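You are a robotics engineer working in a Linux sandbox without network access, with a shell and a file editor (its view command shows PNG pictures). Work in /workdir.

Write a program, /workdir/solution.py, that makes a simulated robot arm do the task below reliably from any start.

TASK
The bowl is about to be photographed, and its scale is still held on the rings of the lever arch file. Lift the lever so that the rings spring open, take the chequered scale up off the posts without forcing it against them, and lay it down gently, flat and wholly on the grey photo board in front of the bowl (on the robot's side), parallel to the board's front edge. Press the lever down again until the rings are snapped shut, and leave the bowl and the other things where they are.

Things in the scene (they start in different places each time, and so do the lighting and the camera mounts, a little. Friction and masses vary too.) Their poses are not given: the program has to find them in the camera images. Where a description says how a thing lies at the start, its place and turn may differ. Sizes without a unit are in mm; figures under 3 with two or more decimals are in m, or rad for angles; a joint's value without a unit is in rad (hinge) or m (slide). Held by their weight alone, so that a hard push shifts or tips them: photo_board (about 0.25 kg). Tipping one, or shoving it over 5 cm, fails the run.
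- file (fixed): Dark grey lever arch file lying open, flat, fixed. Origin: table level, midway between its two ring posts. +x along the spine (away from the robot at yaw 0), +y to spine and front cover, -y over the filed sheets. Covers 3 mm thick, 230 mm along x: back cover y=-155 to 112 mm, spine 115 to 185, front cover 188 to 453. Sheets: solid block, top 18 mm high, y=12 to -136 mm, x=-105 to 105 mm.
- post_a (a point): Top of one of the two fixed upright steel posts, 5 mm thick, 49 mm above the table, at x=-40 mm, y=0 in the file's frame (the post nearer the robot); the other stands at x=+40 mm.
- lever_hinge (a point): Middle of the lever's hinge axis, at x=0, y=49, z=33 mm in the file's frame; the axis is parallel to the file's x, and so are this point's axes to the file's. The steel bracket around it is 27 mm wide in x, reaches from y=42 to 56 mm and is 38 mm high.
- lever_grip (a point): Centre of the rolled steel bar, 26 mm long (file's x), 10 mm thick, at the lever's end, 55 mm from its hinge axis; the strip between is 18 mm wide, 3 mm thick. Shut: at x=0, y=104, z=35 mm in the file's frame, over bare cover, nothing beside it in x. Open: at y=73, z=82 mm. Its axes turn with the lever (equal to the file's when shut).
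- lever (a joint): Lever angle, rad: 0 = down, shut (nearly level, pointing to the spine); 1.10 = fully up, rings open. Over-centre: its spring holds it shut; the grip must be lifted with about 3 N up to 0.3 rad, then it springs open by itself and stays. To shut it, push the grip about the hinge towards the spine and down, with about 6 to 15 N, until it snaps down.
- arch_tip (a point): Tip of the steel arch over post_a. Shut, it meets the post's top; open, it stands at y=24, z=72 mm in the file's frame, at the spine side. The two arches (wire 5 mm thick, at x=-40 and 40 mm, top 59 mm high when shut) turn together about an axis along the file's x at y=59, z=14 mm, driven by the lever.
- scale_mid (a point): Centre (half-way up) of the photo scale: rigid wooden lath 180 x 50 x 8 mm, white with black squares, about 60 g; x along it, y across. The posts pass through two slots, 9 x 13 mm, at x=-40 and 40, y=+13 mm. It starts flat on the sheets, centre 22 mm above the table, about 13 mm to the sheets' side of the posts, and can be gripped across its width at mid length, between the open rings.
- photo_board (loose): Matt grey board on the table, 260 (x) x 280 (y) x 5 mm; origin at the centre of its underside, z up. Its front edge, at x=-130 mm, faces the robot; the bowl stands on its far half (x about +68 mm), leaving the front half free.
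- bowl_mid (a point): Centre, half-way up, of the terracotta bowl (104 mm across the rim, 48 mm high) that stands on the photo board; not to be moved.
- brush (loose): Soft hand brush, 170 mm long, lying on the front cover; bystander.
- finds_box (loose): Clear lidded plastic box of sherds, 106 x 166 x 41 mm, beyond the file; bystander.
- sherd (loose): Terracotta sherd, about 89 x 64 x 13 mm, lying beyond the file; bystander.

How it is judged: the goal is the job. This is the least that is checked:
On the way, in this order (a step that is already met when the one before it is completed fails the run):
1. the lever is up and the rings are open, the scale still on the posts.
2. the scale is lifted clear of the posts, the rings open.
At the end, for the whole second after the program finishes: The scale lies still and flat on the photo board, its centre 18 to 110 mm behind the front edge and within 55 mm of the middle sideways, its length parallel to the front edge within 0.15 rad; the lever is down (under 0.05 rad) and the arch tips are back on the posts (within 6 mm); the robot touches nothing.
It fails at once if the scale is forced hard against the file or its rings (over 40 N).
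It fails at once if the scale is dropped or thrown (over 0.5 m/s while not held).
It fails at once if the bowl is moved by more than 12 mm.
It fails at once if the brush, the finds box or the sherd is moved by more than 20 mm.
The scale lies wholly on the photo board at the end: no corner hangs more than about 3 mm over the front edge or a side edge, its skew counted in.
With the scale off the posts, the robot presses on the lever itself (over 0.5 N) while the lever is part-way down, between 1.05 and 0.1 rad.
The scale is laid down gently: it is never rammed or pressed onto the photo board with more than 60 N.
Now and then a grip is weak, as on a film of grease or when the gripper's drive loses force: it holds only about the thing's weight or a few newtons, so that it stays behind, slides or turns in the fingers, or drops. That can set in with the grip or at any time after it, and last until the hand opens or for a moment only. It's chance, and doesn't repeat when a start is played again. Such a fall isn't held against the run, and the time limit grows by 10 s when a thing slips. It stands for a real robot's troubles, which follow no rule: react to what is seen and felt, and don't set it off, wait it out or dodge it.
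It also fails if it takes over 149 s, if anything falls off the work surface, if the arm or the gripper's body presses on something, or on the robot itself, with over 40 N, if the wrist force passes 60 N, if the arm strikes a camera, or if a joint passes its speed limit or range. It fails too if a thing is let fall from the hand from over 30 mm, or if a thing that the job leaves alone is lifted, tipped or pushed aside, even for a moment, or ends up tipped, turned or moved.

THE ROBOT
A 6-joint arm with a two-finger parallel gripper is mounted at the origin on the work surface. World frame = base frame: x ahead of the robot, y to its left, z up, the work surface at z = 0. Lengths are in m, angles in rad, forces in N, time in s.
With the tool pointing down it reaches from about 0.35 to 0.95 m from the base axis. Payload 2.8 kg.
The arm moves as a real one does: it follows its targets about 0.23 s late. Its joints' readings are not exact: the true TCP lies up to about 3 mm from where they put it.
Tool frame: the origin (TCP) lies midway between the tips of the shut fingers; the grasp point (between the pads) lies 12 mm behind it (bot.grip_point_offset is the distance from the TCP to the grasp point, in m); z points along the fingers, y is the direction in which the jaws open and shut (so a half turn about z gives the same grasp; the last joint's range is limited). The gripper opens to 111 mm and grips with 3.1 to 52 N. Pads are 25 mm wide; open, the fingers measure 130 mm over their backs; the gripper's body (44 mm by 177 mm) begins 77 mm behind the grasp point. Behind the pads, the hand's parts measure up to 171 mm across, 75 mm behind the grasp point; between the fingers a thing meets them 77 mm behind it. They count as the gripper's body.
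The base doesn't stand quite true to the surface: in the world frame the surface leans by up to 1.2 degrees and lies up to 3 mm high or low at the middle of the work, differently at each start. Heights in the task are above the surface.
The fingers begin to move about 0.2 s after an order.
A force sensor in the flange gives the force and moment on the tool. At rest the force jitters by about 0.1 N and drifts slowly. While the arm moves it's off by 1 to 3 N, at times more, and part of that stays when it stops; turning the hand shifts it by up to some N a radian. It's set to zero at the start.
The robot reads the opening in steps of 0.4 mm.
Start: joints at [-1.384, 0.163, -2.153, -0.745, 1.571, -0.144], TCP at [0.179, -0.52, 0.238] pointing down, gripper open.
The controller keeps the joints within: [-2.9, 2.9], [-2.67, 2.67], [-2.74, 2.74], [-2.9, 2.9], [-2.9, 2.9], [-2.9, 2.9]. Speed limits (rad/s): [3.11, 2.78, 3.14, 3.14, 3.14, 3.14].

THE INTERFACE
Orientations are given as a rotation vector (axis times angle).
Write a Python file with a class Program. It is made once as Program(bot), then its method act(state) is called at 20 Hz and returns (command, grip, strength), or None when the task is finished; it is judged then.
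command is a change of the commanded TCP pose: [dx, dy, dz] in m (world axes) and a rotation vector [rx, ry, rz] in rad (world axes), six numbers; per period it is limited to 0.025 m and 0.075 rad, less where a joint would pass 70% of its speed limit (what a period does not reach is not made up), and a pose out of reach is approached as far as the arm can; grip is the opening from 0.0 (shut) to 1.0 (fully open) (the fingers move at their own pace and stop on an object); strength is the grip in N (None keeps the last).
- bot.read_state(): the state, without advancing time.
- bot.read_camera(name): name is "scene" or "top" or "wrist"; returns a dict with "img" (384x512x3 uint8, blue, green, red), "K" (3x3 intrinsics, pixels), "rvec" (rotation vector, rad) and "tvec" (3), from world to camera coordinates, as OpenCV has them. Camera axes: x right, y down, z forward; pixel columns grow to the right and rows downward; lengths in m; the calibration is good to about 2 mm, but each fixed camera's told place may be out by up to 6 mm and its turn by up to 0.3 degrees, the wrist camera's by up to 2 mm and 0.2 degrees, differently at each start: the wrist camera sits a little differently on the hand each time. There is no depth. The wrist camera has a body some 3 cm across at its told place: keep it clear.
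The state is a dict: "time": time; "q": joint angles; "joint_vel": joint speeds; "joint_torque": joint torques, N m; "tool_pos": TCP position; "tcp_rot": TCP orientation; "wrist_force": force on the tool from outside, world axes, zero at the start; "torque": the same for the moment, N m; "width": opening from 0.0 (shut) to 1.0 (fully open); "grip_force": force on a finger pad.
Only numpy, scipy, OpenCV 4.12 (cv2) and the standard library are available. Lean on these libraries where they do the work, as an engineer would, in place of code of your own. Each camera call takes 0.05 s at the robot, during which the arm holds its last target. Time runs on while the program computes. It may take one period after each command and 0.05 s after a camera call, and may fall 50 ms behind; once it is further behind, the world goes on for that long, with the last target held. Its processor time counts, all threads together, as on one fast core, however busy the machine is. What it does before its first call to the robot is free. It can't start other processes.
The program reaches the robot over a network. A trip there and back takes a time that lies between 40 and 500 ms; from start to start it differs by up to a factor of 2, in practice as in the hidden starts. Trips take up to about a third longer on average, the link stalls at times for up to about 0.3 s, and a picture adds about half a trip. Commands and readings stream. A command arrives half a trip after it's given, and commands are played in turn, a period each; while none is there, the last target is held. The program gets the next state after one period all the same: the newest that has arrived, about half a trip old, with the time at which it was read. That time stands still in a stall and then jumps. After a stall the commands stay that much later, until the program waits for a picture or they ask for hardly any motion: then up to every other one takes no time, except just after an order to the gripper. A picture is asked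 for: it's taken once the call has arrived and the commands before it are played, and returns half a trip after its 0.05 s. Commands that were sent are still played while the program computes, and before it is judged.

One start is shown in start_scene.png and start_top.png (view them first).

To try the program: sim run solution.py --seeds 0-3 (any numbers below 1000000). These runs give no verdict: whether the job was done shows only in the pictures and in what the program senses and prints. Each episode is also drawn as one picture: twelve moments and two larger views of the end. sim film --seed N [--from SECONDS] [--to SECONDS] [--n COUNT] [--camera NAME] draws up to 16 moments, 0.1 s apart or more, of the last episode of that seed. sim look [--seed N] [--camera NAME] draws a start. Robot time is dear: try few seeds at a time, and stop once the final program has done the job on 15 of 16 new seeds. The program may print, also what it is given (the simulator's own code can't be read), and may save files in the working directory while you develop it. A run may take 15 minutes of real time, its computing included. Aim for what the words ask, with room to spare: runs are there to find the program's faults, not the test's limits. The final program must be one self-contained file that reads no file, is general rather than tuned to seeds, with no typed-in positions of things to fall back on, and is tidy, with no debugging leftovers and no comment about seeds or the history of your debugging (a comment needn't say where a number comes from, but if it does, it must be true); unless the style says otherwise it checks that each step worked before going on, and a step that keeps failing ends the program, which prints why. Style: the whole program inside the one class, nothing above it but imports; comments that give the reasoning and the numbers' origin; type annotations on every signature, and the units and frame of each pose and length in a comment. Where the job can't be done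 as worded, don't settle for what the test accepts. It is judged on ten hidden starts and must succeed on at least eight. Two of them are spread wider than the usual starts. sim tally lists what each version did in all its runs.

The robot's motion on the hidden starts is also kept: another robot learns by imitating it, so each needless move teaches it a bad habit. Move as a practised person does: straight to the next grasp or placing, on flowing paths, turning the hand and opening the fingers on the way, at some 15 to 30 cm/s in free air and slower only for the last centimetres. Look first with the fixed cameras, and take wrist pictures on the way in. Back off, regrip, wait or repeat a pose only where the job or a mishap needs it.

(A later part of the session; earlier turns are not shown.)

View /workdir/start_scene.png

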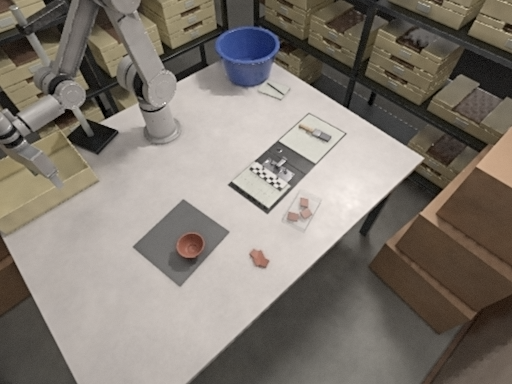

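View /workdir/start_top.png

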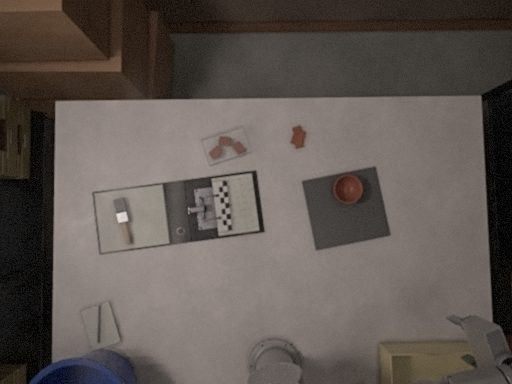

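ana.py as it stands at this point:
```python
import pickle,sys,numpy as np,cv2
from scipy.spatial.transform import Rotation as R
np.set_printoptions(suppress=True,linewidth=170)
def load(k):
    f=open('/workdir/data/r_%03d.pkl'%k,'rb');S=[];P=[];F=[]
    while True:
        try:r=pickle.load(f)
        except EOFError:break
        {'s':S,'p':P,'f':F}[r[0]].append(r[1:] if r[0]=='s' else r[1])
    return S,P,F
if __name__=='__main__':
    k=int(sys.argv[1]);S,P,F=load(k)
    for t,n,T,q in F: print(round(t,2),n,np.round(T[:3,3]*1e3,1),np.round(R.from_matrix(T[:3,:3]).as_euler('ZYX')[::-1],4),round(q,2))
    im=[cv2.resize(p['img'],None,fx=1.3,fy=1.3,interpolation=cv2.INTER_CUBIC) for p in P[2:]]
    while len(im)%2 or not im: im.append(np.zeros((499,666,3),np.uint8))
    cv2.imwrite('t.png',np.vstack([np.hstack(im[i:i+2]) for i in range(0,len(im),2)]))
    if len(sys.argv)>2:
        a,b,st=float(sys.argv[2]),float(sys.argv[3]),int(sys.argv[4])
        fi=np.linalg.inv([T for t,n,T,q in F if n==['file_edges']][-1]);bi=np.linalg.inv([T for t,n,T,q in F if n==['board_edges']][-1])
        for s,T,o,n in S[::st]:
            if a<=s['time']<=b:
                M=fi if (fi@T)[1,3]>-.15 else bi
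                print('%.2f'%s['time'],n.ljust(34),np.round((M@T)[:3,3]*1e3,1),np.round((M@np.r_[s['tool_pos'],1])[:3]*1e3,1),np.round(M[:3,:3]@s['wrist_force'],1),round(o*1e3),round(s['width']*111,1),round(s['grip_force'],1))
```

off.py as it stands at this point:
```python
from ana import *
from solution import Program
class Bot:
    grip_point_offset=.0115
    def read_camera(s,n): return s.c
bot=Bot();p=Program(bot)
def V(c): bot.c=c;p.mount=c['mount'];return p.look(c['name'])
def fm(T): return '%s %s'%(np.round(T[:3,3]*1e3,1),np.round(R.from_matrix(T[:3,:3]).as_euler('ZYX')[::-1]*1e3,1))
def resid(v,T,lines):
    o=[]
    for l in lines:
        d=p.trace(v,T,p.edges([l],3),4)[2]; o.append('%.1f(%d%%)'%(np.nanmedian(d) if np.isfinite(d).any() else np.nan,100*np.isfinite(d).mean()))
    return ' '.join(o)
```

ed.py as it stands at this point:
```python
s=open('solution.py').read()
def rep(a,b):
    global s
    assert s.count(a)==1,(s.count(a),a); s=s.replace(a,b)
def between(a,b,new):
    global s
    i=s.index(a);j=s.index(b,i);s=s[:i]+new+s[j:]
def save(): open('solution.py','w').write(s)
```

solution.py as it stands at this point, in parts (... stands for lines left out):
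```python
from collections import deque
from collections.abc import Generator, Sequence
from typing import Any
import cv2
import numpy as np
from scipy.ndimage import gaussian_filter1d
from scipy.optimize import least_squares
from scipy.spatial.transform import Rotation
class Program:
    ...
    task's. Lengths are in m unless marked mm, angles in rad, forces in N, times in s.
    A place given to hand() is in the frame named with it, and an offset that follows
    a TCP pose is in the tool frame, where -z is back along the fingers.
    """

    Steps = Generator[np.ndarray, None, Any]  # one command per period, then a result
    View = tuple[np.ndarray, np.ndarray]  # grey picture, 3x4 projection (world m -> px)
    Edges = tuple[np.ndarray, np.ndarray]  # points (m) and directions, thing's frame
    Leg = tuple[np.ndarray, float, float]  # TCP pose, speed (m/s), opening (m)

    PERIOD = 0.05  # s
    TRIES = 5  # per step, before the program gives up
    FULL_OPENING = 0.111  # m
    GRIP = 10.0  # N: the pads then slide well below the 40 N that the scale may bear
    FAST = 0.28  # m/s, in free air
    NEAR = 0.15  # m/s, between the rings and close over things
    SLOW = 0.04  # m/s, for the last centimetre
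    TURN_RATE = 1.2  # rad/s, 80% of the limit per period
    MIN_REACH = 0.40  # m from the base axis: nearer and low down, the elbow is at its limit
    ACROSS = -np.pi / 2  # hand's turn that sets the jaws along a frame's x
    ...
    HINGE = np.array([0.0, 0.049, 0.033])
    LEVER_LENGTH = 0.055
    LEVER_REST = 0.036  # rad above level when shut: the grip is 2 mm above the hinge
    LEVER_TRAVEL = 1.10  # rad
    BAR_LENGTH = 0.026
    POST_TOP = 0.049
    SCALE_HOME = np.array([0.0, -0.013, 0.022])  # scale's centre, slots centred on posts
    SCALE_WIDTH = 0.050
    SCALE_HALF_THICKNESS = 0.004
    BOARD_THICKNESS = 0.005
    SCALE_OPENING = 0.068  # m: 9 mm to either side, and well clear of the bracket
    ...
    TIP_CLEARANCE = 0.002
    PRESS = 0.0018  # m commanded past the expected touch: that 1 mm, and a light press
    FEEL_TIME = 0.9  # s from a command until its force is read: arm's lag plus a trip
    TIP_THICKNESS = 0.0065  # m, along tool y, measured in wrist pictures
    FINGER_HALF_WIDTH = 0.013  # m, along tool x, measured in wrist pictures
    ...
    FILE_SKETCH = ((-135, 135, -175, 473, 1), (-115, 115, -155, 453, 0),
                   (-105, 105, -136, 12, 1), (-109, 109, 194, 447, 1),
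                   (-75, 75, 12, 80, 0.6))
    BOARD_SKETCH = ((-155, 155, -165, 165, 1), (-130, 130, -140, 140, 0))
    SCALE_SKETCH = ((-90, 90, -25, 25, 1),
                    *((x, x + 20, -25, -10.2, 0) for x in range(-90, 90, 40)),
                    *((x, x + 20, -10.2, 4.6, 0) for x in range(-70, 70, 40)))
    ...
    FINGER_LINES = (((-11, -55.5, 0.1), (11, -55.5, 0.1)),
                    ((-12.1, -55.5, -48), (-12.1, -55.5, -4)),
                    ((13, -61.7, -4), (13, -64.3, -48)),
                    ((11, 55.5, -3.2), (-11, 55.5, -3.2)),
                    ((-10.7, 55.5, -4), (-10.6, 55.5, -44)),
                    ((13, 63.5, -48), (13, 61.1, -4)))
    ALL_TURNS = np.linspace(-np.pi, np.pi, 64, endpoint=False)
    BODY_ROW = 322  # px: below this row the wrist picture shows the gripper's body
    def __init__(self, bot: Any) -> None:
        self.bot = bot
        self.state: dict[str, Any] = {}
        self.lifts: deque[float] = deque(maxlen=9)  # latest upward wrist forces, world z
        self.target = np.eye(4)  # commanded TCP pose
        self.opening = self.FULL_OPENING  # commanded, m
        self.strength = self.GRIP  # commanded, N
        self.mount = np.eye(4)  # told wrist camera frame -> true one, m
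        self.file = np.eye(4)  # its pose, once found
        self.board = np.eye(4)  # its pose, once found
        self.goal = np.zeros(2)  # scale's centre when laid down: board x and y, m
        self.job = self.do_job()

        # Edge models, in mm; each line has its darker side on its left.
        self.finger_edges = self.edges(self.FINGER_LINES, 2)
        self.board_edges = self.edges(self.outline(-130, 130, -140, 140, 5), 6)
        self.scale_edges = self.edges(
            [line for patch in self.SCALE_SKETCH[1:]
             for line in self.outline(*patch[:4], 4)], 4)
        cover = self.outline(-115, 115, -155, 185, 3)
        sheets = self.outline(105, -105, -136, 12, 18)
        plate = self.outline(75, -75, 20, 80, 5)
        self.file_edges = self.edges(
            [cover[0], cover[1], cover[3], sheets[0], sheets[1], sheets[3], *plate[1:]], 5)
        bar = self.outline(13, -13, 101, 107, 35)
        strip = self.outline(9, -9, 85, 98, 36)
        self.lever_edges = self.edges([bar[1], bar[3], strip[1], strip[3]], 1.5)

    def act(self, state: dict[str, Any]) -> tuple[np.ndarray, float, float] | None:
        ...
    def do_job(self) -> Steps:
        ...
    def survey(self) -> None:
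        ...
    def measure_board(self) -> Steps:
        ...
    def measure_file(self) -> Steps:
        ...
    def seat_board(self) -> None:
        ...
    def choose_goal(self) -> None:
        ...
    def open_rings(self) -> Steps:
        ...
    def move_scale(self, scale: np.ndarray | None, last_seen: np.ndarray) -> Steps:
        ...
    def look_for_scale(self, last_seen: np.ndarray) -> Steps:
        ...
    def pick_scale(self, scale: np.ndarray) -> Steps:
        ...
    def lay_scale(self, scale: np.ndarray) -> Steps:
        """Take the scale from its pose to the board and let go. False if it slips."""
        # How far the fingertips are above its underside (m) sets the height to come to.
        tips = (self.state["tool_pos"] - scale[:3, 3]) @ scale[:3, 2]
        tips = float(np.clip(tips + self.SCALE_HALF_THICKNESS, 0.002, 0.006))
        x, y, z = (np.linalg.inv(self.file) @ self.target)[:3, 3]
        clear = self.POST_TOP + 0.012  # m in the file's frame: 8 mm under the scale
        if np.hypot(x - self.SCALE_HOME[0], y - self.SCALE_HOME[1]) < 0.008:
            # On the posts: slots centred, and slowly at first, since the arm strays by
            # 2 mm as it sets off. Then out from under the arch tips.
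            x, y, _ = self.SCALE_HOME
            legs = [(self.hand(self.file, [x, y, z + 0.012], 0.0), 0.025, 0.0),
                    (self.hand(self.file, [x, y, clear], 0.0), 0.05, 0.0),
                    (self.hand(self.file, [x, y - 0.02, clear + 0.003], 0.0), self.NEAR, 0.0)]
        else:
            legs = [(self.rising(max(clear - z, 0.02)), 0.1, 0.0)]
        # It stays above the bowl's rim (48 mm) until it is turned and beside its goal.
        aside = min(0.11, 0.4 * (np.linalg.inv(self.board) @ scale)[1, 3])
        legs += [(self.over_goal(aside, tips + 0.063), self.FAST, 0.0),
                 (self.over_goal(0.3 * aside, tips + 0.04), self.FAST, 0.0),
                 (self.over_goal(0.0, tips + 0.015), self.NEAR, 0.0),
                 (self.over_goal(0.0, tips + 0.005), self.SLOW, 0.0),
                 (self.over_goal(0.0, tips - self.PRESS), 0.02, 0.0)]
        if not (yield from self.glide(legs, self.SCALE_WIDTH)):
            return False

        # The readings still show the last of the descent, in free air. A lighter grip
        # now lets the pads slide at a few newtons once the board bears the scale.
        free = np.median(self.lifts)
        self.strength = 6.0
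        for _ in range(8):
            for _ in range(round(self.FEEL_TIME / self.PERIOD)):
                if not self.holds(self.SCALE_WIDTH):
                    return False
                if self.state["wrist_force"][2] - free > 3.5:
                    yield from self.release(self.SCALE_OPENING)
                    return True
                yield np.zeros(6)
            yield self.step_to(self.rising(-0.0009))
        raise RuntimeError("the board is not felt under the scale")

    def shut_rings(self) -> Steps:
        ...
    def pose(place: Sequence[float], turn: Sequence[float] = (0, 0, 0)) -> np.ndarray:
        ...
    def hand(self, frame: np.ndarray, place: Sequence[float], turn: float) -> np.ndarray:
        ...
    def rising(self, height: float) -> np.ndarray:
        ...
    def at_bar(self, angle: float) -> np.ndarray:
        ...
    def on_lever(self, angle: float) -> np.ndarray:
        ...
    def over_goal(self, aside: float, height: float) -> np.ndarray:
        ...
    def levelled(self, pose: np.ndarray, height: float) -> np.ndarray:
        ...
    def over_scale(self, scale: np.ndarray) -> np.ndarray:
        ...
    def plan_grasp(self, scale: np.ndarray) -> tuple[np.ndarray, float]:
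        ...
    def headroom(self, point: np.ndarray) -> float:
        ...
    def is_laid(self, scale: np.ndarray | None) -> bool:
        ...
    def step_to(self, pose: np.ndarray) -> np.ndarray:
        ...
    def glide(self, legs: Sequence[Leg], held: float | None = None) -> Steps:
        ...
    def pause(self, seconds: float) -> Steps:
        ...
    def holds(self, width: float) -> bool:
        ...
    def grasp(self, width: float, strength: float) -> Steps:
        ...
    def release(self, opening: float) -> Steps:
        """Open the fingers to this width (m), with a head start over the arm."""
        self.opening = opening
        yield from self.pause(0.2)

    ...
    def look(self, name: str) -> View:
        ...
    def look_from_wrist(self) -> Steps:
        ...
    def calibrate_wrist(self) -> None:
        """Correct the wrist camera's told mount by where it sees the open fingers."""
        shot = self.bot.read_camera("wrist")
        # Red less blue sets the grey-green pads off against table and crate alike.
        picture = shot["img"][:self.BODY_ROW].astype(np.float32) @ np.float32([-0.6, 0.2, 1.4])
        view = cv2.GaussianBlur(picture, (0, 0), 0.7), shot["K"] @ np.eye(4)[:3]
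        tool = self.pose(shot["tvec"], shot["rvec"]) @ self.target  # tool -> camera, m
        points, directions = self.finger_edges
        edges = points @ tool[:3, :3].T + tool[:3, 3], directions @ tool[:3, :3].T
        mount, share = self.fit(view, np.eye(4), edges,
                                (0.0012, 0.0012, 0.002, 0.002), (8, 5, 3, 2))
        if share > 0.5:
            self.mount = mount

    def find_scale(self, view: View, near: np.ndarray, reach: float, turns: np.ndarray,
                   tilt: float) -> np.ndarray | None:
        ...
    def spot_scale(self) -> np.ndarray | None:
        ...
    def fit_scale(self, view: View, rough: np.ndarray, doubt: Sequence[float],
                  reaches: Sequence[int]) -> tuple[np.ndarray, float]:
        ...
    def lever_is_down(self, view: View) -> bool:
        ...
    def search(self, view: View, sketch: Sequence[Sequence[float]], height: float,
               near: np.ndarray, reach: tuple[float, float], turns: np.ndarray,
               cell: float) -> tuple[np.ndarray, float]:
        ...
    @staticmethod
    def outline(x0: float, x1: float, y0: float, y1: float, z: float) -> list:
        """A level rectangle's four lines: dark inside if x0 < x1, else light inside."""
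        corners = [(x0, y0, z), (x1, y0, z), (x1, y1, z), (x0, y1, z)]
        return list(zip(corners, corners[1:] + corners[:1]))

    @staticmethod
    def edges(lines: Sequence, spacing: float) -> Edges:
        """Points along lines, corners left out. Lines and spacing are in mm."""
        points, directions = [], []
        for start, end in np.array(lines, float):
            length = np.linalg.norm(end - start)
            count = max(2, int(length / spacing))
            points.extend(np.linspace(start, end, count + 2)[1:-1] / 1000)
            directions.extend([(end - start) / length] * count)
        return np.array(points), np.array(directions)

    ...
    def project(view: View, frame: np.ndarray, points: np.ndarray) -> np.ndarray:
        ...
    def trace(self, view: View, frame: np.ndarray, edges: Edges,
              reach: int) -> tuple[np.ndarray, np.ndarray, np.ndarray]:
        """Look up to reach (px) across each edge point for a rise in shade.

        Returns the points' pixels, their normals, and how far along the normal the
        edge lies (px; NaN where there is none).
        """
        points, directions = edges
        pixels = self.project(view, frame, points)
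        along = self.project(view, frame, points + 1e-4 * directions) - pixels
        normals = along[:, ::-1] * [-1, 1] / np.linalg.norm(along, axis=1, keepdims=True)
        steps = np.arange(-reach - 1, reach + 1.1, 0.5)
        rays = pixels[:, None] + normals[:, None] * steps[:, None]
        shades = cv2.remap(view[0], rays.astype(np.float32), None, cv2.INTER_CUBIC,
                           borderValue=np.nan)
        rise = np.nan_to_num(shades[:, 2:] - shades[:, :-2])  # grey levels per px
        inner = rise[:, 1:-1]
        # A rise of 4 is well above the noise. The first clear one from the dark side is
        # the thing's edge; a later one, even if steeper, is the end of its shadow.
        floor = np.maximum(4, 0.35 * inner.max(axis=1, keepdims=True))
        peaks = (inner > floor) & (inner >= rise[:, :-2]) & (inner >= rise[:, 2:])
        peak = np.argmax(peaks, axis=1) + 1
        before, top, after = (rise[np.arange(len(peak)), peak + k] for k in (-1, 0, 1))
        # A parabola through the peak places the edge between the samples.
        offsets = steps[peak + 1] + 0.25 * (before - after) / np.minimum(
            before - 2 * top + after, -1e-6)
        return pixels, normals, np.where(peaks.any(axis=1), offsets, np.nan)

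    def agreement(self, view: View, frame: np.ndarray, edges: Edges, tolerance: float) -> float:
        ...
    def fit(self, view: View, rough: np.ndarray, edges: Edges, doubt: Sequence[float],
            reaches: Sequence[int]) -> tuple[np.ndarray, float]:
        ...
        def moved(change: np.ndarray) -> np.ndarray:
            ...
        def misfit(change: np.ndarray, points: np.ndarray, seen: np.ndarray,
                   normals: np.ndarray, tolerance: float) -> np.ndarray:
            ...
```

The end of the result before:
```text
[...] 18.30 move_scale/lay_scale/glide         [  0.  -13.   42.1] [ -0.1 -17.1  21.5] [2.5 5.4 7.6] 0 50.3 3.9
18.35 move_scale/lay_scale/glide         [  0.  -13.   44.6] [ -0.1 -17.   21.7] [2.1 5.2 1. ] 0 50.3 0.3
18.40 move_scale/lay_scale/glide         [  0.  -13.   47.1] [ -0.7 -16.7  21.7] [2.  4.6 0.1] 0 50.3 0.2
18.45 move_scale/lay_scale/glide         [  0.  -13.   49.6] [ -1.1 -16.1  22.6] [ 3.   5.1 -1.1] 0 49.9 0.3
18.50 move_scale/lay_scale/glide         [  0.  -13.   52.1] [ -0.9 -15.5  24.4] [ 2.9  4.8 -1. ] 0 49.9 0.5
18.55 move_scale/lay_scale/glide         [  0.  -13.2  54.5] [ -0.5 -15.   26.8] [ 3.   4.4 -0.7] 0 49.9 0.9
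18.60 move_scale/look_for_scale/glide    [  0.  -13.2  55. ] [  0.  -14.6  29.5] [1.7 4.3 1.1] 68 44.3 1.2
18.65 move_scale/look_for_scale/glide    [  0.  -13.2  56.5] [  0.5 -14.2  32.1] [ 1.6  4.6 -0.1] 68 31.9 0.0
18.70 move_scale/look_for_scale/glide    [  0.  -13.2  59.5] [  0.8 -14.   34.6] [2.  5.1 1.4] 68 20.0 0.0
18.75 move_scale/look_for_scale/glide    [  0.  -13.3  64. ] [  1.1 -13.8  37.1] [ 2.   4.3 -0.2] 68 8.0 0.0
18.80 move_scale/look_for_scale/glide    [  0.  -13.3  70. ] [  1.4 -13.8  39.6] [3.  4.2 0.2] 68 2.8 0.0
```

```bash
cd /workdir; python3 ana.py 9 12.2 14.6 2 | tail -n +13; python3 ana.py 10 21 27.5 2 | tail -n +17; sim tally | tail -2; cat > o5.py <<'E'
from off import *
ims=[]
for k in (9,10,8,2):
    S,P,F=load(k);c=P[1];m=P[2]['mount'];W=p.pose(c['tvec'],c['rvec'])@c['target']
    o=cv2.resize(c['img'],None,fx=4,fy=4,interpolation=cv2.INTER_CUBIC)
    for u in p.project((None,c['K']@m[:3]),W,p.finger_edges[0]): cv2.circle(o,tuple(np.round(u*4+1.5).astype(int)),1,(0,0,255),-1)
    ims.append(np.hstack([o[820:1380,420:780],o[820:1380,1660:]]))
cv2.imwrite('t.png',np.vstack([np.hstack(ims[:2]),np.hstack(ims[2:])]))
E
python3 o5.py
```

View /workdir/t.png

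```text
12.26 move_scale/pick_scale/grasp        [ -4.8 -16.   19. ] [ -9.3 -16.5  43.6] [ 3.3 -2.7  1.7] 0 67.9 0.0
12.36 move_scale/pick_scale/grasp        [ -4.8 -16.   19. ] [ -9.6 -16.6  33.5] [ 1.9 -3.1  2.1] 0 67.9 0.0
12.46 move_scale/pick_scale/grasp        [ -4.8 -16.   19. ] [ -8.9 -16.6  27.2] [ 2.4 -3.8  1.6] 0 67.9 0.0
12.56 move_scale/pick_scale/grasp        [ -4.8 -16.   19. ] [ -6.9 -16.5  23.9] [ 2.1 -2.5  0.5] 0 67.9 0.0
12.66 move_scale/pick_scale/grasp        [ -4.8 -16.   19. ] [ -5.8 -16.5  21.9] [ 1.8 -3.4  0.2] 0 67.9 0.0
12.76 move_scale/pick_scale/grasp        [ -4.8 -16.   19. ] [ -5.4 -16.6  21.3] [-22.3   0.1  30.4] 0 67.9 15.3
12.86 move_scale/pick_scale/grasp        [ -4.8 -16.   19. ] [ -4.8 -18.2  21.4] [ 1.  -9.5  6.5] 0 61.5 3.3
12.96 move_scale/lay_scale/glide         [ -4.7 -16.   19.1] [ -4.  -18.   21.5] [ 1.6 -6.1  8.4] 0 49.9 11.8
13.06 move_scale/lay_scale/glide         [ -4.5 -15.8  19.8] [ -4.  -17.9  21.5] [-1.9 -5.3 12.1] 0 49.9 15.8
13.16 move_scale/lay_scale/glide         [ -3.8 -15.4  21.3] [ -3.9 -17.8  21.5] [ 1.1 -2.5  8.2] 0 49.9 14.1
13.26 move_scale/lay_scale/glide         [ -3.  -14.9  23.5] [ -3.9 -17.6  21.5] [ 2.3 -2.7  6.8] 0 49.9 10.8
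13.36 move_scale/lay_scale/glide         [ -2.1 -14.3  25.8] [ -3.9 -17.6  21.5] [ 2.3 -2.6  6.9] 0 49.9 10.7
13.46 move_scale/lay_scale/glide         [ -1.2 -13.7  28.1] [ -3.9 -17.6  21.5] [ 2.3 -2.7  7. ] 0 49.9 10.6
13.56 move_scale/lay_scale/glide         [ -0.5 -13.3  30.9] [ -3.9 -17.6  21.5] [ 2.2 -2.5  7. ] 0 49.9 10.6
13.66 move_scale/lay_scale/glide         [ -0.1 -13.1  34.8] [ -3.4 -17.5  21.6] [ 1.8 -2.6  1.1] 0 49.9 9.7
13.76 move_scale/lay_scale/glide         [  0.  -13.   39.5] [ -3.3 -17.3  21.6] [ 2.4 -2.9  0.4] 0 49.9 8.9
13.86 move_scale/lay_scale/glide         [  0.  -13.   44.5] [ -3.5 -16.9  22.7] [ 1.2 -2.8 -1.5] 0 49.9 10.0
13.96 move_scale/lay_scale/glide         [ -0.  -13.   49.5] [ -2.  -16.7  25.9] [ 2.6 -2.8 -0.9] 0 49.9 10.0
14.06 move_scale/lay_scale/glide         [ -0.  -13.2  54.5] [ -0.8 -16.5  29.3] [ 2.4 -2.6  0.2] 0 49.9 10.0
14.16 move_scale/lay_scale/glide         [ -0.  -16.2  58.9] [ -0.2 -16.3  32.7] [ 2.5 -3.1 -0.8] 0 49.9 10.0
14.26 move_scale/lay_scale/glide         [ -1.2 -25.9  62.1] [ -0.  -15.3  36.7] [ 0.9 -2.2 -1.4] 0 49.9 10.0
14.36 move_scale/lay_scale/glide         [ -6.4 -44.   63.8] [  0.1 -14.4  41.3] [-3.5 -3.4 -1.2] 0 49.9 10.0
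14.46 move_scale/lay_scale/glide         [-16.  -67.5  64.7] [  0.1 -13.8  46.1] [-7.6 -3.  -3.8] 0 49.9 10.0
14.56 move_scale/lay_scale/glide         [-27.6 -92.8  65.2] [  0.3 -13.7  50.9] [-9.3 -1.4 -2.9] 0 49.9 10.0
21.02 move_scale/pick_scale/glide        [ -1.2 -13.9  19.9] [ -5.5 -15.6  56.1] [ 2.5  4.4 -1.7] 68 67.9 0.0
21.12 move_scale/pick_scale/grasp        [ -1.2 -13.9  19.8] [ -4.9 -15.6  43.2] [ 2.2  4.1 -0.5] 0 67.9 0.0
21.23 move_scale/pick_scale/grasp        [ -1.2 -13.9  19.8] [ -3.8 -15.6  33.8] [2.5 3.7 1.9] 0 67.9 0.0
21.32 move_scale/pick_scale/grasp        [ -1.2 -13.9  19.8] [ -2.7 -15.7  28. ] [2.  4.5 0.2] 0 67.9 0.0
21.43 move_scale/pick_scale/grasp        [ -1.2 -13.9  19.8] [ -1.8 -15.8  24.7] [1.9 5.4 0.6] 0 67.9 0.0
21.52 move_scale/pick_scale/grasp        [ -1.2 -13.9  19.8] [ -1.3 -15.8  22.7] [2.4 4.9 0.3] 0 67.9 0.0
21.62 move_scale/pick_scale/grasp        [ -1.2 -13.9  19.8] [ -1.1 -15.8  21.7] [2.  5.1 1. ] 0 67.9 0.1
21.73 move_scale/pick_scale/grasp        [ -1.2 -13.9  19.8] [ -0.6 -15.9  21.7] [2.9 3.4 2.3] 0 62.3 0.9
21.82 move_scale/pick_scale/grasp        [ -1.2 -13.9  19.8] [ -0.4 -16.   21.6] [2.4 2.9 3.9] 0 50.7 1.8
21.93 move_scale/lay_scale/glide         [ -1.1 -13.9  20.2] [ -0.3 -15.8  21.6] [0.4 2.  7. ] 0 49.9 10.7
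22.02 move_scale/lay_scale/glide         [ -1.  -13.8  21.4] [ -0.3 -15.8  21.6] [-0.   1.8  7.2] 0 49.9 10.8
22.12 move_scale/lay_scale/glide         [ -0.8 -13.7  23.5] [ -0.3 -15.8  21.6] [-0.1  1.6  7.7] 0 49.9 10.8
22.23 move_scale/lay_scale/glide         [ -0.6 -13.5  26. ] [ -0.3 -15.8  21.6] [-0.2  2.   7.7] 0 49.9 10.8
22.32 move_scale/lay_scale/glide         [ -0.3 -13.3  28.5] [ -0.3 -15.7  21.6] [-0.2  1.8  7.7] 0 49.9 10.8
22.43 move_scale/lay_scale/glide         [ -0.1 -13.1  31.5] [ -0.3 -15.8  21.6] [-0.2  1.9  7.5] 0 49.9 10.8
22.52 move_scale/lay_scale/glide         [ -0.  -13.   35.4] [ -0.3 -15.8  21.6] [-0.3  2.1  7.8] 0 49.9 10.8
22.62 move_scale/lay_scale/glide         [  0.  -13.   40.1] [ -0.3 -15.8  21.6] [-0.2  2.1  7.9] 0 49.9 10.8
22.73 move_scale/lay_scale/glide         [  0.  -13.   45.1] [ -0.4 -15.6  21.7] [2.8 4.5 0.4] 0 49.9 10.0
22.82 move_scale/lay_scale/glide         [  0.  -13.   50.1] [ -1.2 -14.4  23. ] [ 2.3  4.1 -2.1] 0 49.9 10.0
22.93 move_scale/lay_scale/glide         [  0.  -13.3  55.1] [ -0.4 -13.7  27.5] [ 3.2  5.1 -1.1] 0 49.9 10.0
23.02 move_scale/lay_scale/glide         [  0.  -16.9  59.4] [  0.5 -13.5  32.7] [2.2 4.6 0.2] 0 49.9 10.0
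23.12 move_scale/lay_scale/glide         [ -2.  -26.8  62.4] [  1.1 -13.4  37.7] [ 2.3  4.5 -1.6] 0 49.9 10.0
23.23 move_scale/lay_scale/glide         [ -9.7 -42.6  64.1] [  1.6 -13.5  42.8] [ 3.   5.  -1.4] 0 49.9 10.0
23.32 move_scale/lay_scale/glide         [-22.9 -60.9  64.9] [  1.8 -13.5  47.7] [-1.4  5.   0.3] 0 49.9 10.0
23.43 move_scale/lay_scale/glide         [-38.4 -79.7  65.6] [  2.2 -13.5  52.8] [ 3.1  4.  -1.6] 0 49.9 10.0
23.52 move_scale/lay_scale/glide         [-53.9 -98.5  66.2] [  2.3 -13.6  57.9] [ 2.9  4.8 -0.4] 0 49.9 10.0
23.62 move_scale/lay_scale/glide         [ -69.4 -117.3   66.8] [  0.1 -16.8  61.1] [ 1.9  5.  -0.3] 0 49.9 10.0
23.73 move_scale/lay_scale/glide         [ -84.9 -136.1   67.5] [ -5.7 -28.7  62.3] [4.  5.1 0.4] 0 49.9 10.0
23.82 move_scale/lay_scale/glide         [ 35.  212.   68.8] [128.2 314.2  63.4] [ 2.9  5.  -0.4] 0 49.9 10.0
23.93 move_scale/lay_scale/glide         [ 17.9 194.6  69.3] [114.6 297.7  64.6] [ 2.2  5.1 -1. ] 0 49.9 10.0
24.02 move_scale/lay_scale/glide         [  0.9 177.2  69.8] [ 99.2 280.7  65.4] [4.3 3.1 1. ] 0 49.9 10.0
24.12 move_scale/lay_scale/glide         [-16.2 159.8  70.3] [ 82.9 263.4  66.1] [4.7 3.5 2.1] 0 49.9 10.0
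24.23 move_scale/lay_scale/glide         [-33.3 142.4  70.8] [ 66.2 246.1  66.7] [ 2.4  3.5 -1. ] 0 49.9 10.0
24.32 move_scale/lay_scale/glide         [-49.4 124.5  70.8] [ 49.3 228.7  67.2] [ 3.8  3.  -0.7] 0 49.9 10.0
24.43 move_scale/lay_scale/glide         [-60.5 103.8  68.3] [ 32.3 211.3  67.7] [ 5.1  2.7 -0.5] 0 49.9 10.0
24.52 move_scale/lay_scale/glide         [-64.9  79.4  62.4] [ 15.4 194.   68.3] [ 2.6  0.3 -1.2] 0 49.9 10.0
24.62 move_scale/lay_scale/glide         [-65.3  54.2  54.4] [ -1.6 176.6  68.8] [ 2.8 -1.2  0.4] 0 49.9 10.0
24.73 move_scale/lay_scale/glide         [-65.2  33.3  45.9] [-18.5 159.2  69.3] [ 2.1  1.5 -0.2] 0 49.9 10.0
24.82 move_scale/lay_scale/glide         [-65.2  18.2  37.1] [-34.7 141.4  69.7] [-0.9  0.1 -0. ] 0 49.9 10.0
24.93 move_scale/lay_scale/glide         [-65.1   7.6  28.7] [-47.8 122.   69.7] [0.8 1.6 1.1] 0 49.9 10.0
25.02 move_scale/lay_scale/glide         [-65.1   1.6  22.1] [-58.4 101.9  68.4] [-0.7  3.5  0.6] 0 49.9 10.0
25.12 move_scale/lay_scale/glide         [-65.1  -0.   17.5] [-62.7  78.5  64.1] [0.2 1.  0.2] 0 49.9 10.0
25.23 move_scale/lay_scale/glide         [-65.1  -0.   14.1] [-64.1  55.7  57.2] [ 0.4  1.8 -0.1] 0 49.9 10.0
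25.32 move_scale/lay_scale/glide         [-65.1  -0.   11.5] [-65.1  36.8  48.7] [ 0.5  0.1 -0.8] 0 49.9 10.0
25.43 move_scale/lay_scale/glide         [-65.   -0.    9.4] [-65.8  22.4  39.7] [ 0.8  0.7 -0.4] 0 49.9 10.0
25.52 move_scale/lay_scale/glide         [-65.   -0.    7.7] [-66.4  12.4  29.9] [ 0.7  0.8 -0.5] 0 49.9 10.0
25.62 move_scale/lay_scale/glide         [-65.   -0.    6.8] [-66.4   6.1  22.6] [ 1.5 -0.3 -0. ] 0 49.9 10.0
25.73 move_scale/lay_scale/glide         [-65.   -0.    6.6] [-66.1   2.9  17.8] [ 0.8 -0.9 -1.1] 0 49.9 10.0
25.82 move_scale/lay_scale               [-65.   -0.    6.6] [-65.6   1.2  14.8] [ 0.8  0.1 -0.3] 0 49.9 10.0
25.93 move_scale/lay_scale               [-65.   -0.    6.6] [-65.3   0.3  12.5] [ 0.5  0.3 -0.6] 0 49.9 10.0
26.02 move_scale/lay_scale               [-65.   -0.    6.6] [-65.2  -0.2  10.4] [ 0.7  0.7 -0.5] 0 49.9 10.0
26.12 move_scale/lay_scale/release/pause [-65.   -0.    6.6] [-64.6  -1.1   9.8] [-0.8  2.6 12.1] 68 49.9 11.2
26.23 move_scale/lay_scale/release/pause [-65.   -0.    6.6] [-64.1  -1.8   9.8] [-2.   3.  16.8] 68 49.9 12.6
26.32 shut_rings/glide                   [-65.   -0.    9.3] [-63.9  -2.1   9.8] [-2.3  3.1 17.9] 68 49.9 12.9
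26.43 shut_rings/glide                   [-65.1  -0.1  19.3] [-63.8  -2.2   9.8] [-2.3  3.3 18.4] 68 49.9 13.1
26.52 shut_rings/glide                   [-65.1  -0.3  36.6] [-63.8  -2.2   9.8] [-2.2  3.1 18.5] 68 49.9 13.2
26.62 shut_rings/glide                   [-63.2   2.8  54.2] [-63.4  -2.2   9.9] [ 4.6  1.4 12.4] 68 51.5 5.7
26.73 shut_rings/glide                   [-55.8  14.5  65.4] [-63.1  -2.3  10. ] [ 4.   1.  13.2] 0 61.5 6.3
26.82 shut_rings/glide                   [-43.   34.9  70.2] [-63.1  -2.3  10. ] [ 4.3  0.6 13.5] 0 67.1 6.5
26.93 shut_rings/glide                   [-28.2  58.5  72.7] [-63.9  -1.6  11.5] [ 0.9  0.5 -0.4] 0 67.9 0.0
27.02 shut_rings/glide                   [-13.4  82.2  75.2] [-63.5  -2.1  22.4] [ 1.5 -0.5 -2. ] 0 67.9 0.0
27.12 shut_rings/glide                   [  1.4 105.8  77.6] [-62.6  -3.3  39.8] [2.5 0.3 0.7] 0 67.9 0.0
27.23 shut_rings/glide                   [ 16.2 129.4  80.1] [-59.4  -0.3  55.8] [2.8 0.7 2.3] 0 67.9 0.0
27.32 shut_rings/glide                   [ 31.  153.   82.5] [-50.8  12.7  66. ] [-0.6 -1.3 -1.4] 0 62.3 0.0
27.43 shut_rings/glide                   [ 45.9 176.7  85. ] [-38.5  32.1  71.4] [ 0.6 -0.7 -1. ] 0 50.7 0.0
version 11, solution.py as it stands: 16 runs, on seeds 100-115; peak wrist force 36 N, highest fall 0 mm, largest shift of a thing to be left alone 9 mm
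version 12, dev.py: 2 runs, on seeds 107,115; peak wrist force 36 N, highest fall 0 mm, largest shift of a thing to be left alone 7 mm
```

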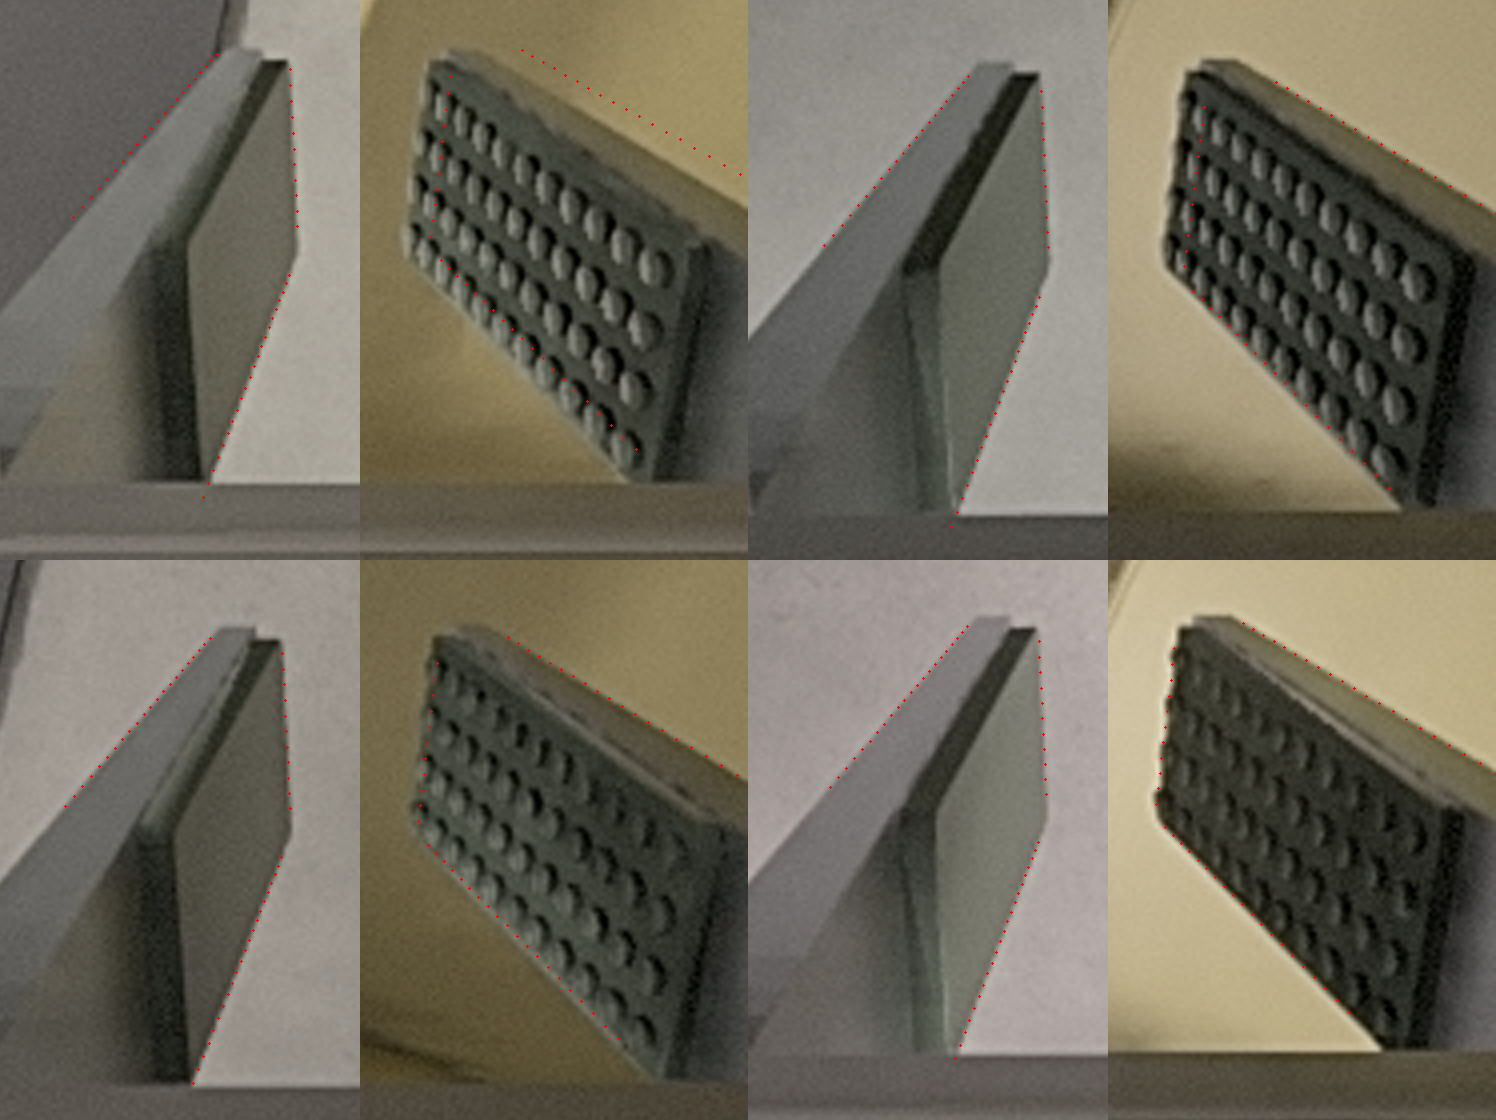

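```bash
cd /workdir; python3 - <<'E'
from ed import *
rep("""    Edges = tuple[np.ndarray, np.ndarray]  # points (m) and directions, thing's frame
""","""    # Points (m) and directions in the thing's frame, and whether its face is rough.
    Edges = tuple[np.ndarray, np.ndarray, bool]
""")
rep("self.edges(self.FINGER_LINES, 2)","self.edges(self.FINGER_LINES, 2, studded=True)")
rep("    def edges(lines: Sequence, spacing: float) -> Edges:","    def edges(lines: Sequence, spacing: float, studded: bool = False) -> Edges:")
rep("and whether its face is rough.","and whether its face is studded.")
rep("return np.array(points), np.array(directions)","return np.array(points), np.array(directions), studded")
rep("        points, directions = edges\n","        points, directions, studded = edges\n")
rep("        points, directions = self.finger_edges\n        edges = points @ tool[:3, :3].T + tool[:3, 3], directions @ tool[:3, :3].T\n","        points, directions, studded = self.finger_edges\n        edges = points @ tool[:3, :3].T + tool[:3, 3], directions @ tool[:3, :3].T, studded\n")
rep("""        # the thing's edge; a later one, even if steeper, is the end of its shadow.
""","""        # the thing's edge; a later one, even if steeper, is the end of its shadow. On a
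        # studded pad it is the last one, since the studs make rises of their own.
""")
rep("        peak = np.argmax(peaks, axis=1) + 1\n","""        peak = (peaks.shape[1] - np.argmax(peaks[:, ::-1], axis=1) if studded
                else np.argmax(peaks, axis=1) + 1)
""")
rep("        if share > 0.5:\n            self.mount = mount","""        # The task bounds the mount's error by 2 mm and 0.2 degrees, which comes to 2.6 mm
        # at the TCP. A larger shift is a misfit, and the told mount is the better guess.
        shift = (mount @ tool - tool)[:3, 3]
        if share > 0.55 and np.linalg.norm(shift) < 0.0028:
            self.mount = mount""")
rep("""                    yield from self.release(self.SCALE_OPENING)
""","""                    # Only a little: a fingertip that touches the board would drag it.
                    yield from self.release(self.SCALE_WIDTH + 0.007)
""")
rep("""        self.opening = opening
        yield from self.pause(0.2)""","""        self.opening = opening
        yield from self.pause(0.1)""")
save()
E
for s in $(seq 100 115) $(seq 44 67); do f=$(sim look --seed $s --camera wrist | cut -d' ' -f2); cp $f data/wr_$s.png; done
cat > o6.py <<'E'
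from off import *
import glob
S,P,F=load(9);c0=P[1];p.target=c0['target'];W=p.pose(c0['tvec'],c0['rvec'])@c0['target']
files=['pics/look_%d.png'%k for k in range(17,41)]+sorted(glob.glob('data/wr_*.png'))
last=[];fit=p.fit
def spy(*a):
    r=fit(*a);last[:]=r;return r
p.fit=spy;out=[];ims=[]
for f in files:
    bot.c=dict(c0,img=cv2.imread(f));p.mount=np.eye(4);p.calibrate_wrist();m,q=last
    d=np.linalg.inv(W)@m@W;out.append(np.r_[d[:3,3]*1e3,np.linalg.norm(d[:3,3])*1e3,q,not np.allclose(p.mount,np.eye(4))])
    o=cv2.resize(bot.c['img'],None,fx=2,fy=2,interpolation=cv2.INTER_CUBIC)
    for u in p.project((None,c0['K']@m[:3]),W,p.finger_edges[0]): cv2.circle(o,tuple(np.round(u*2+.5).astype(int)),1,(0,0,255),-1)
    ims.append(np.hstack([o[420:660,290:370],o[420:660,835:960]]))
out=np.array(out)
for f,o in zip(files,out): print(f,np.round(o,2))
print(out.mean(0),out.std(0))
cv2.imwrite('t.png',np.vstack([np.hstack(ims[i:i+8]) for i in range(0,64,8)]))
E
python3 o6.py
```

View /workdir/t.png

```text
pics/look_17.png [-0.    0.09 -0.41  0.43  0.92  1.  ]
pics/look_18.png [ 0.74  0.29 -1.03  1.3   0.86  1.  ]
pics/look_19.png [-0.5   0.45 -0.02  0.68  0.82  1.  ]
pics/look_20.png [-0.55  0.31 -1.66  1.78  0.65  1.  ]
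pics/look_21.png [ 1.58 -1.51  0.9   2.36  0.92  1.  ]
pics/look_22.png [-0.73 -1.12 -0.47  1.42  0.85  1.  ]
pics/look_23.png [-1.67 -0.4  -0.18  1.72  0.85  1.  ]
pics/look_24.png [0.04 1.24 1.2  1.73 0.92 1.  ]
pics/look_25.png [ 1.   -0.62 -0.08  1.18  0.84  1.  ]
pics/look_26.png [-0.97  0.27 -0.84  1.31  0.83  1.  ]
pics/look_27.png [-1.09  0.01  1.33  1.71  0.93  1.  ]
pics/look_28.png [0.86 1.53 0.05 1.76 0.92 1.  ]
pics/look_29.png [ 0.08 -0.23 -0.58  0.63  0.82  1.  ]
pics/look_30.png [ 1.67 -0.02  0.71  1.81  0.9   1.  ]
pics/look_31.png [-1.15 -0.59 -0.72  1.48  0.84  1.  ]
pics/look_32.png [-1.19  0.4   1.77  2.18  0.93  1.  ]
pics/look_33.png [0.32 0.86 0.73 1.17 0.83 1.  ]
pics/look_34.png [-0.5  -0.45  1.76  1.89  0.9   1.  ]
pics/look_35.png [-0.88  0.55 -1.1   1.51  0.81  1.  ]
pics/look_36.png [0.7  0.83 0.36 1.15 0.89 1.  ]
pics/look_37.png [-0.29 -1.36  2.    2.44  0.93  1.  ]
pics/look_38.png [ 0.98  0.11 -1.69  1.95  0.91  1.  ]
pics/look_39.png [-0.01 -0.59 -0.69  0.91  0.83  1.  ]
pics/look_40.png [ 1.38  0.04 -0.15  1.39  0.69  1.  ]
data/wr_100.png [-1.25 -0.12  0.17  1.27  0.84  1.  ]
data/wr_101.png [-0.82  0.23 -0.25  0.88  0.69  1.  ]
data/wr_102.png [ 0.85 -0.21  2.01  2.2   0.92  1.  ]
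data/wr_103.png [-0.8   0.92  0.31  1.25  0.83  1.  ]
data/wr_104.png [-0.99 -0.44 -0.02  1.09  0.75  1.  ]
data/wr_105.png [0.44 1.76 0.19 1.82 0.86 1.  ]
data/wr_106.png [ 0.14  0.19 -0.33  0.4   0.88  1.  ]
data/wr_107.png [0.06 0.5  1.11 1.21 0.94 1.  ]
data/wr_108.png [-1.36 -0.16  1.15  1.78  0.9   1.  ]
data/wr_109.png [0.41 1.83 0.27 1.89 0.92 1.  ]
data/wr_110.png [-1.19 -0.05 -0.18  1.21  0.9   1.  ]
data/wr_111.png [-0.52  0.43  0.24  0.71  0.81  1.  ]
data/wr_112.png [0.36 1.13 0.15 1.19 0.88 1.  ]
data/wr_113.png [1.67 0.26 0.16 1.7  0.94 1.  ]
data/wr_114.png [-0.51  0.07  1.23  1.34  0.86  1.  ]
data/wr_115.png [ 0.92 -0.    1.78  2.    0.69  1.  ]
data/wr_44.png [-0.26 -1.17 -1.22  1.72  0.85  1.  ]
data/wr_45.png [-1.01 -0.02  0.8   1.29  0.82  1.  ]
data/wr_46.png [ 1.35 -0.09  0.03  1.35  0.87  1.  ]
data/wr_47.png [ 0.74 -0.16  1.54  1.72  0.89  1.  ]
data/wr_48.png [ 1.73 -1.17  1.02  2.33  0.92  1.  ]
data/wr_49.png [0.85 0.72 0.25 1.14 0.89 1.  ]
data/wr_50.png [-0.11  0.83  0.47  0.96  0.93  1.  ]
data/wr_51.png [ 0.6  -0.61  1.74  1.94  0.75  1.  ]
data/wr_52.png [-1.38 -0.18  1.93  2.38  0.71  1.  ]
data/wr_53.png [ 0.34 -0.39  1.7   1.78  0.94  1.  ]
data/wr_54.png [ 0.04 -1.01  1.48  1.79  0.91  1.  ]
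data/wr_55.png [ 0.98 -0.46 -0.8   1.35  0.93  1.  ]
data/wr_56.png [1.14 0.61 1.22 1.78 0.94 1.  ]
data/wr_57.png [ 0.99 -0.04 -1.2   1.56  0.87  1.  ]
data/wr_58.png [ 0.96 -0.68  0.38  1.23  0.94  1.  ]
data/wr_59.png [ 0.75 -0.42  0.24  0.89  0.82  1.  ]
data/wr_60.png [1.33 1.14 0.96 2.   0.94 1.  ]
data/wr_61.png [-0.92 -0.93  0.93  1.6   0.89  1.  ]
data/wr_62.png [-1.17 -0.36 -0.21  1.24  0.68  1.  ]
data/wr_63.png [-0.16 -0.83 -0.28  0.89  0.86  1.  ]
data/wr_64.png [ 0.32 -0.62  1.62  1.76  0.87  1.  ]
data/wr_65.png [-0.51 -0.92 -0.56  1.19  0.91  1.  ]
data/wr_66.png [ 0.06 -1.66  1.09  1.99  0.94  1.  ]
data/wr_67.png [-1.4   1.18  0.91  2.05  0.87  1.  ]
[ 0.03868366 -0.01323639  0.36278155  1.49635344  0.86154514  1.        ] [0.91843996 0.76752603 0.94788796 0.47468747 0.07254701 0.        ]
```

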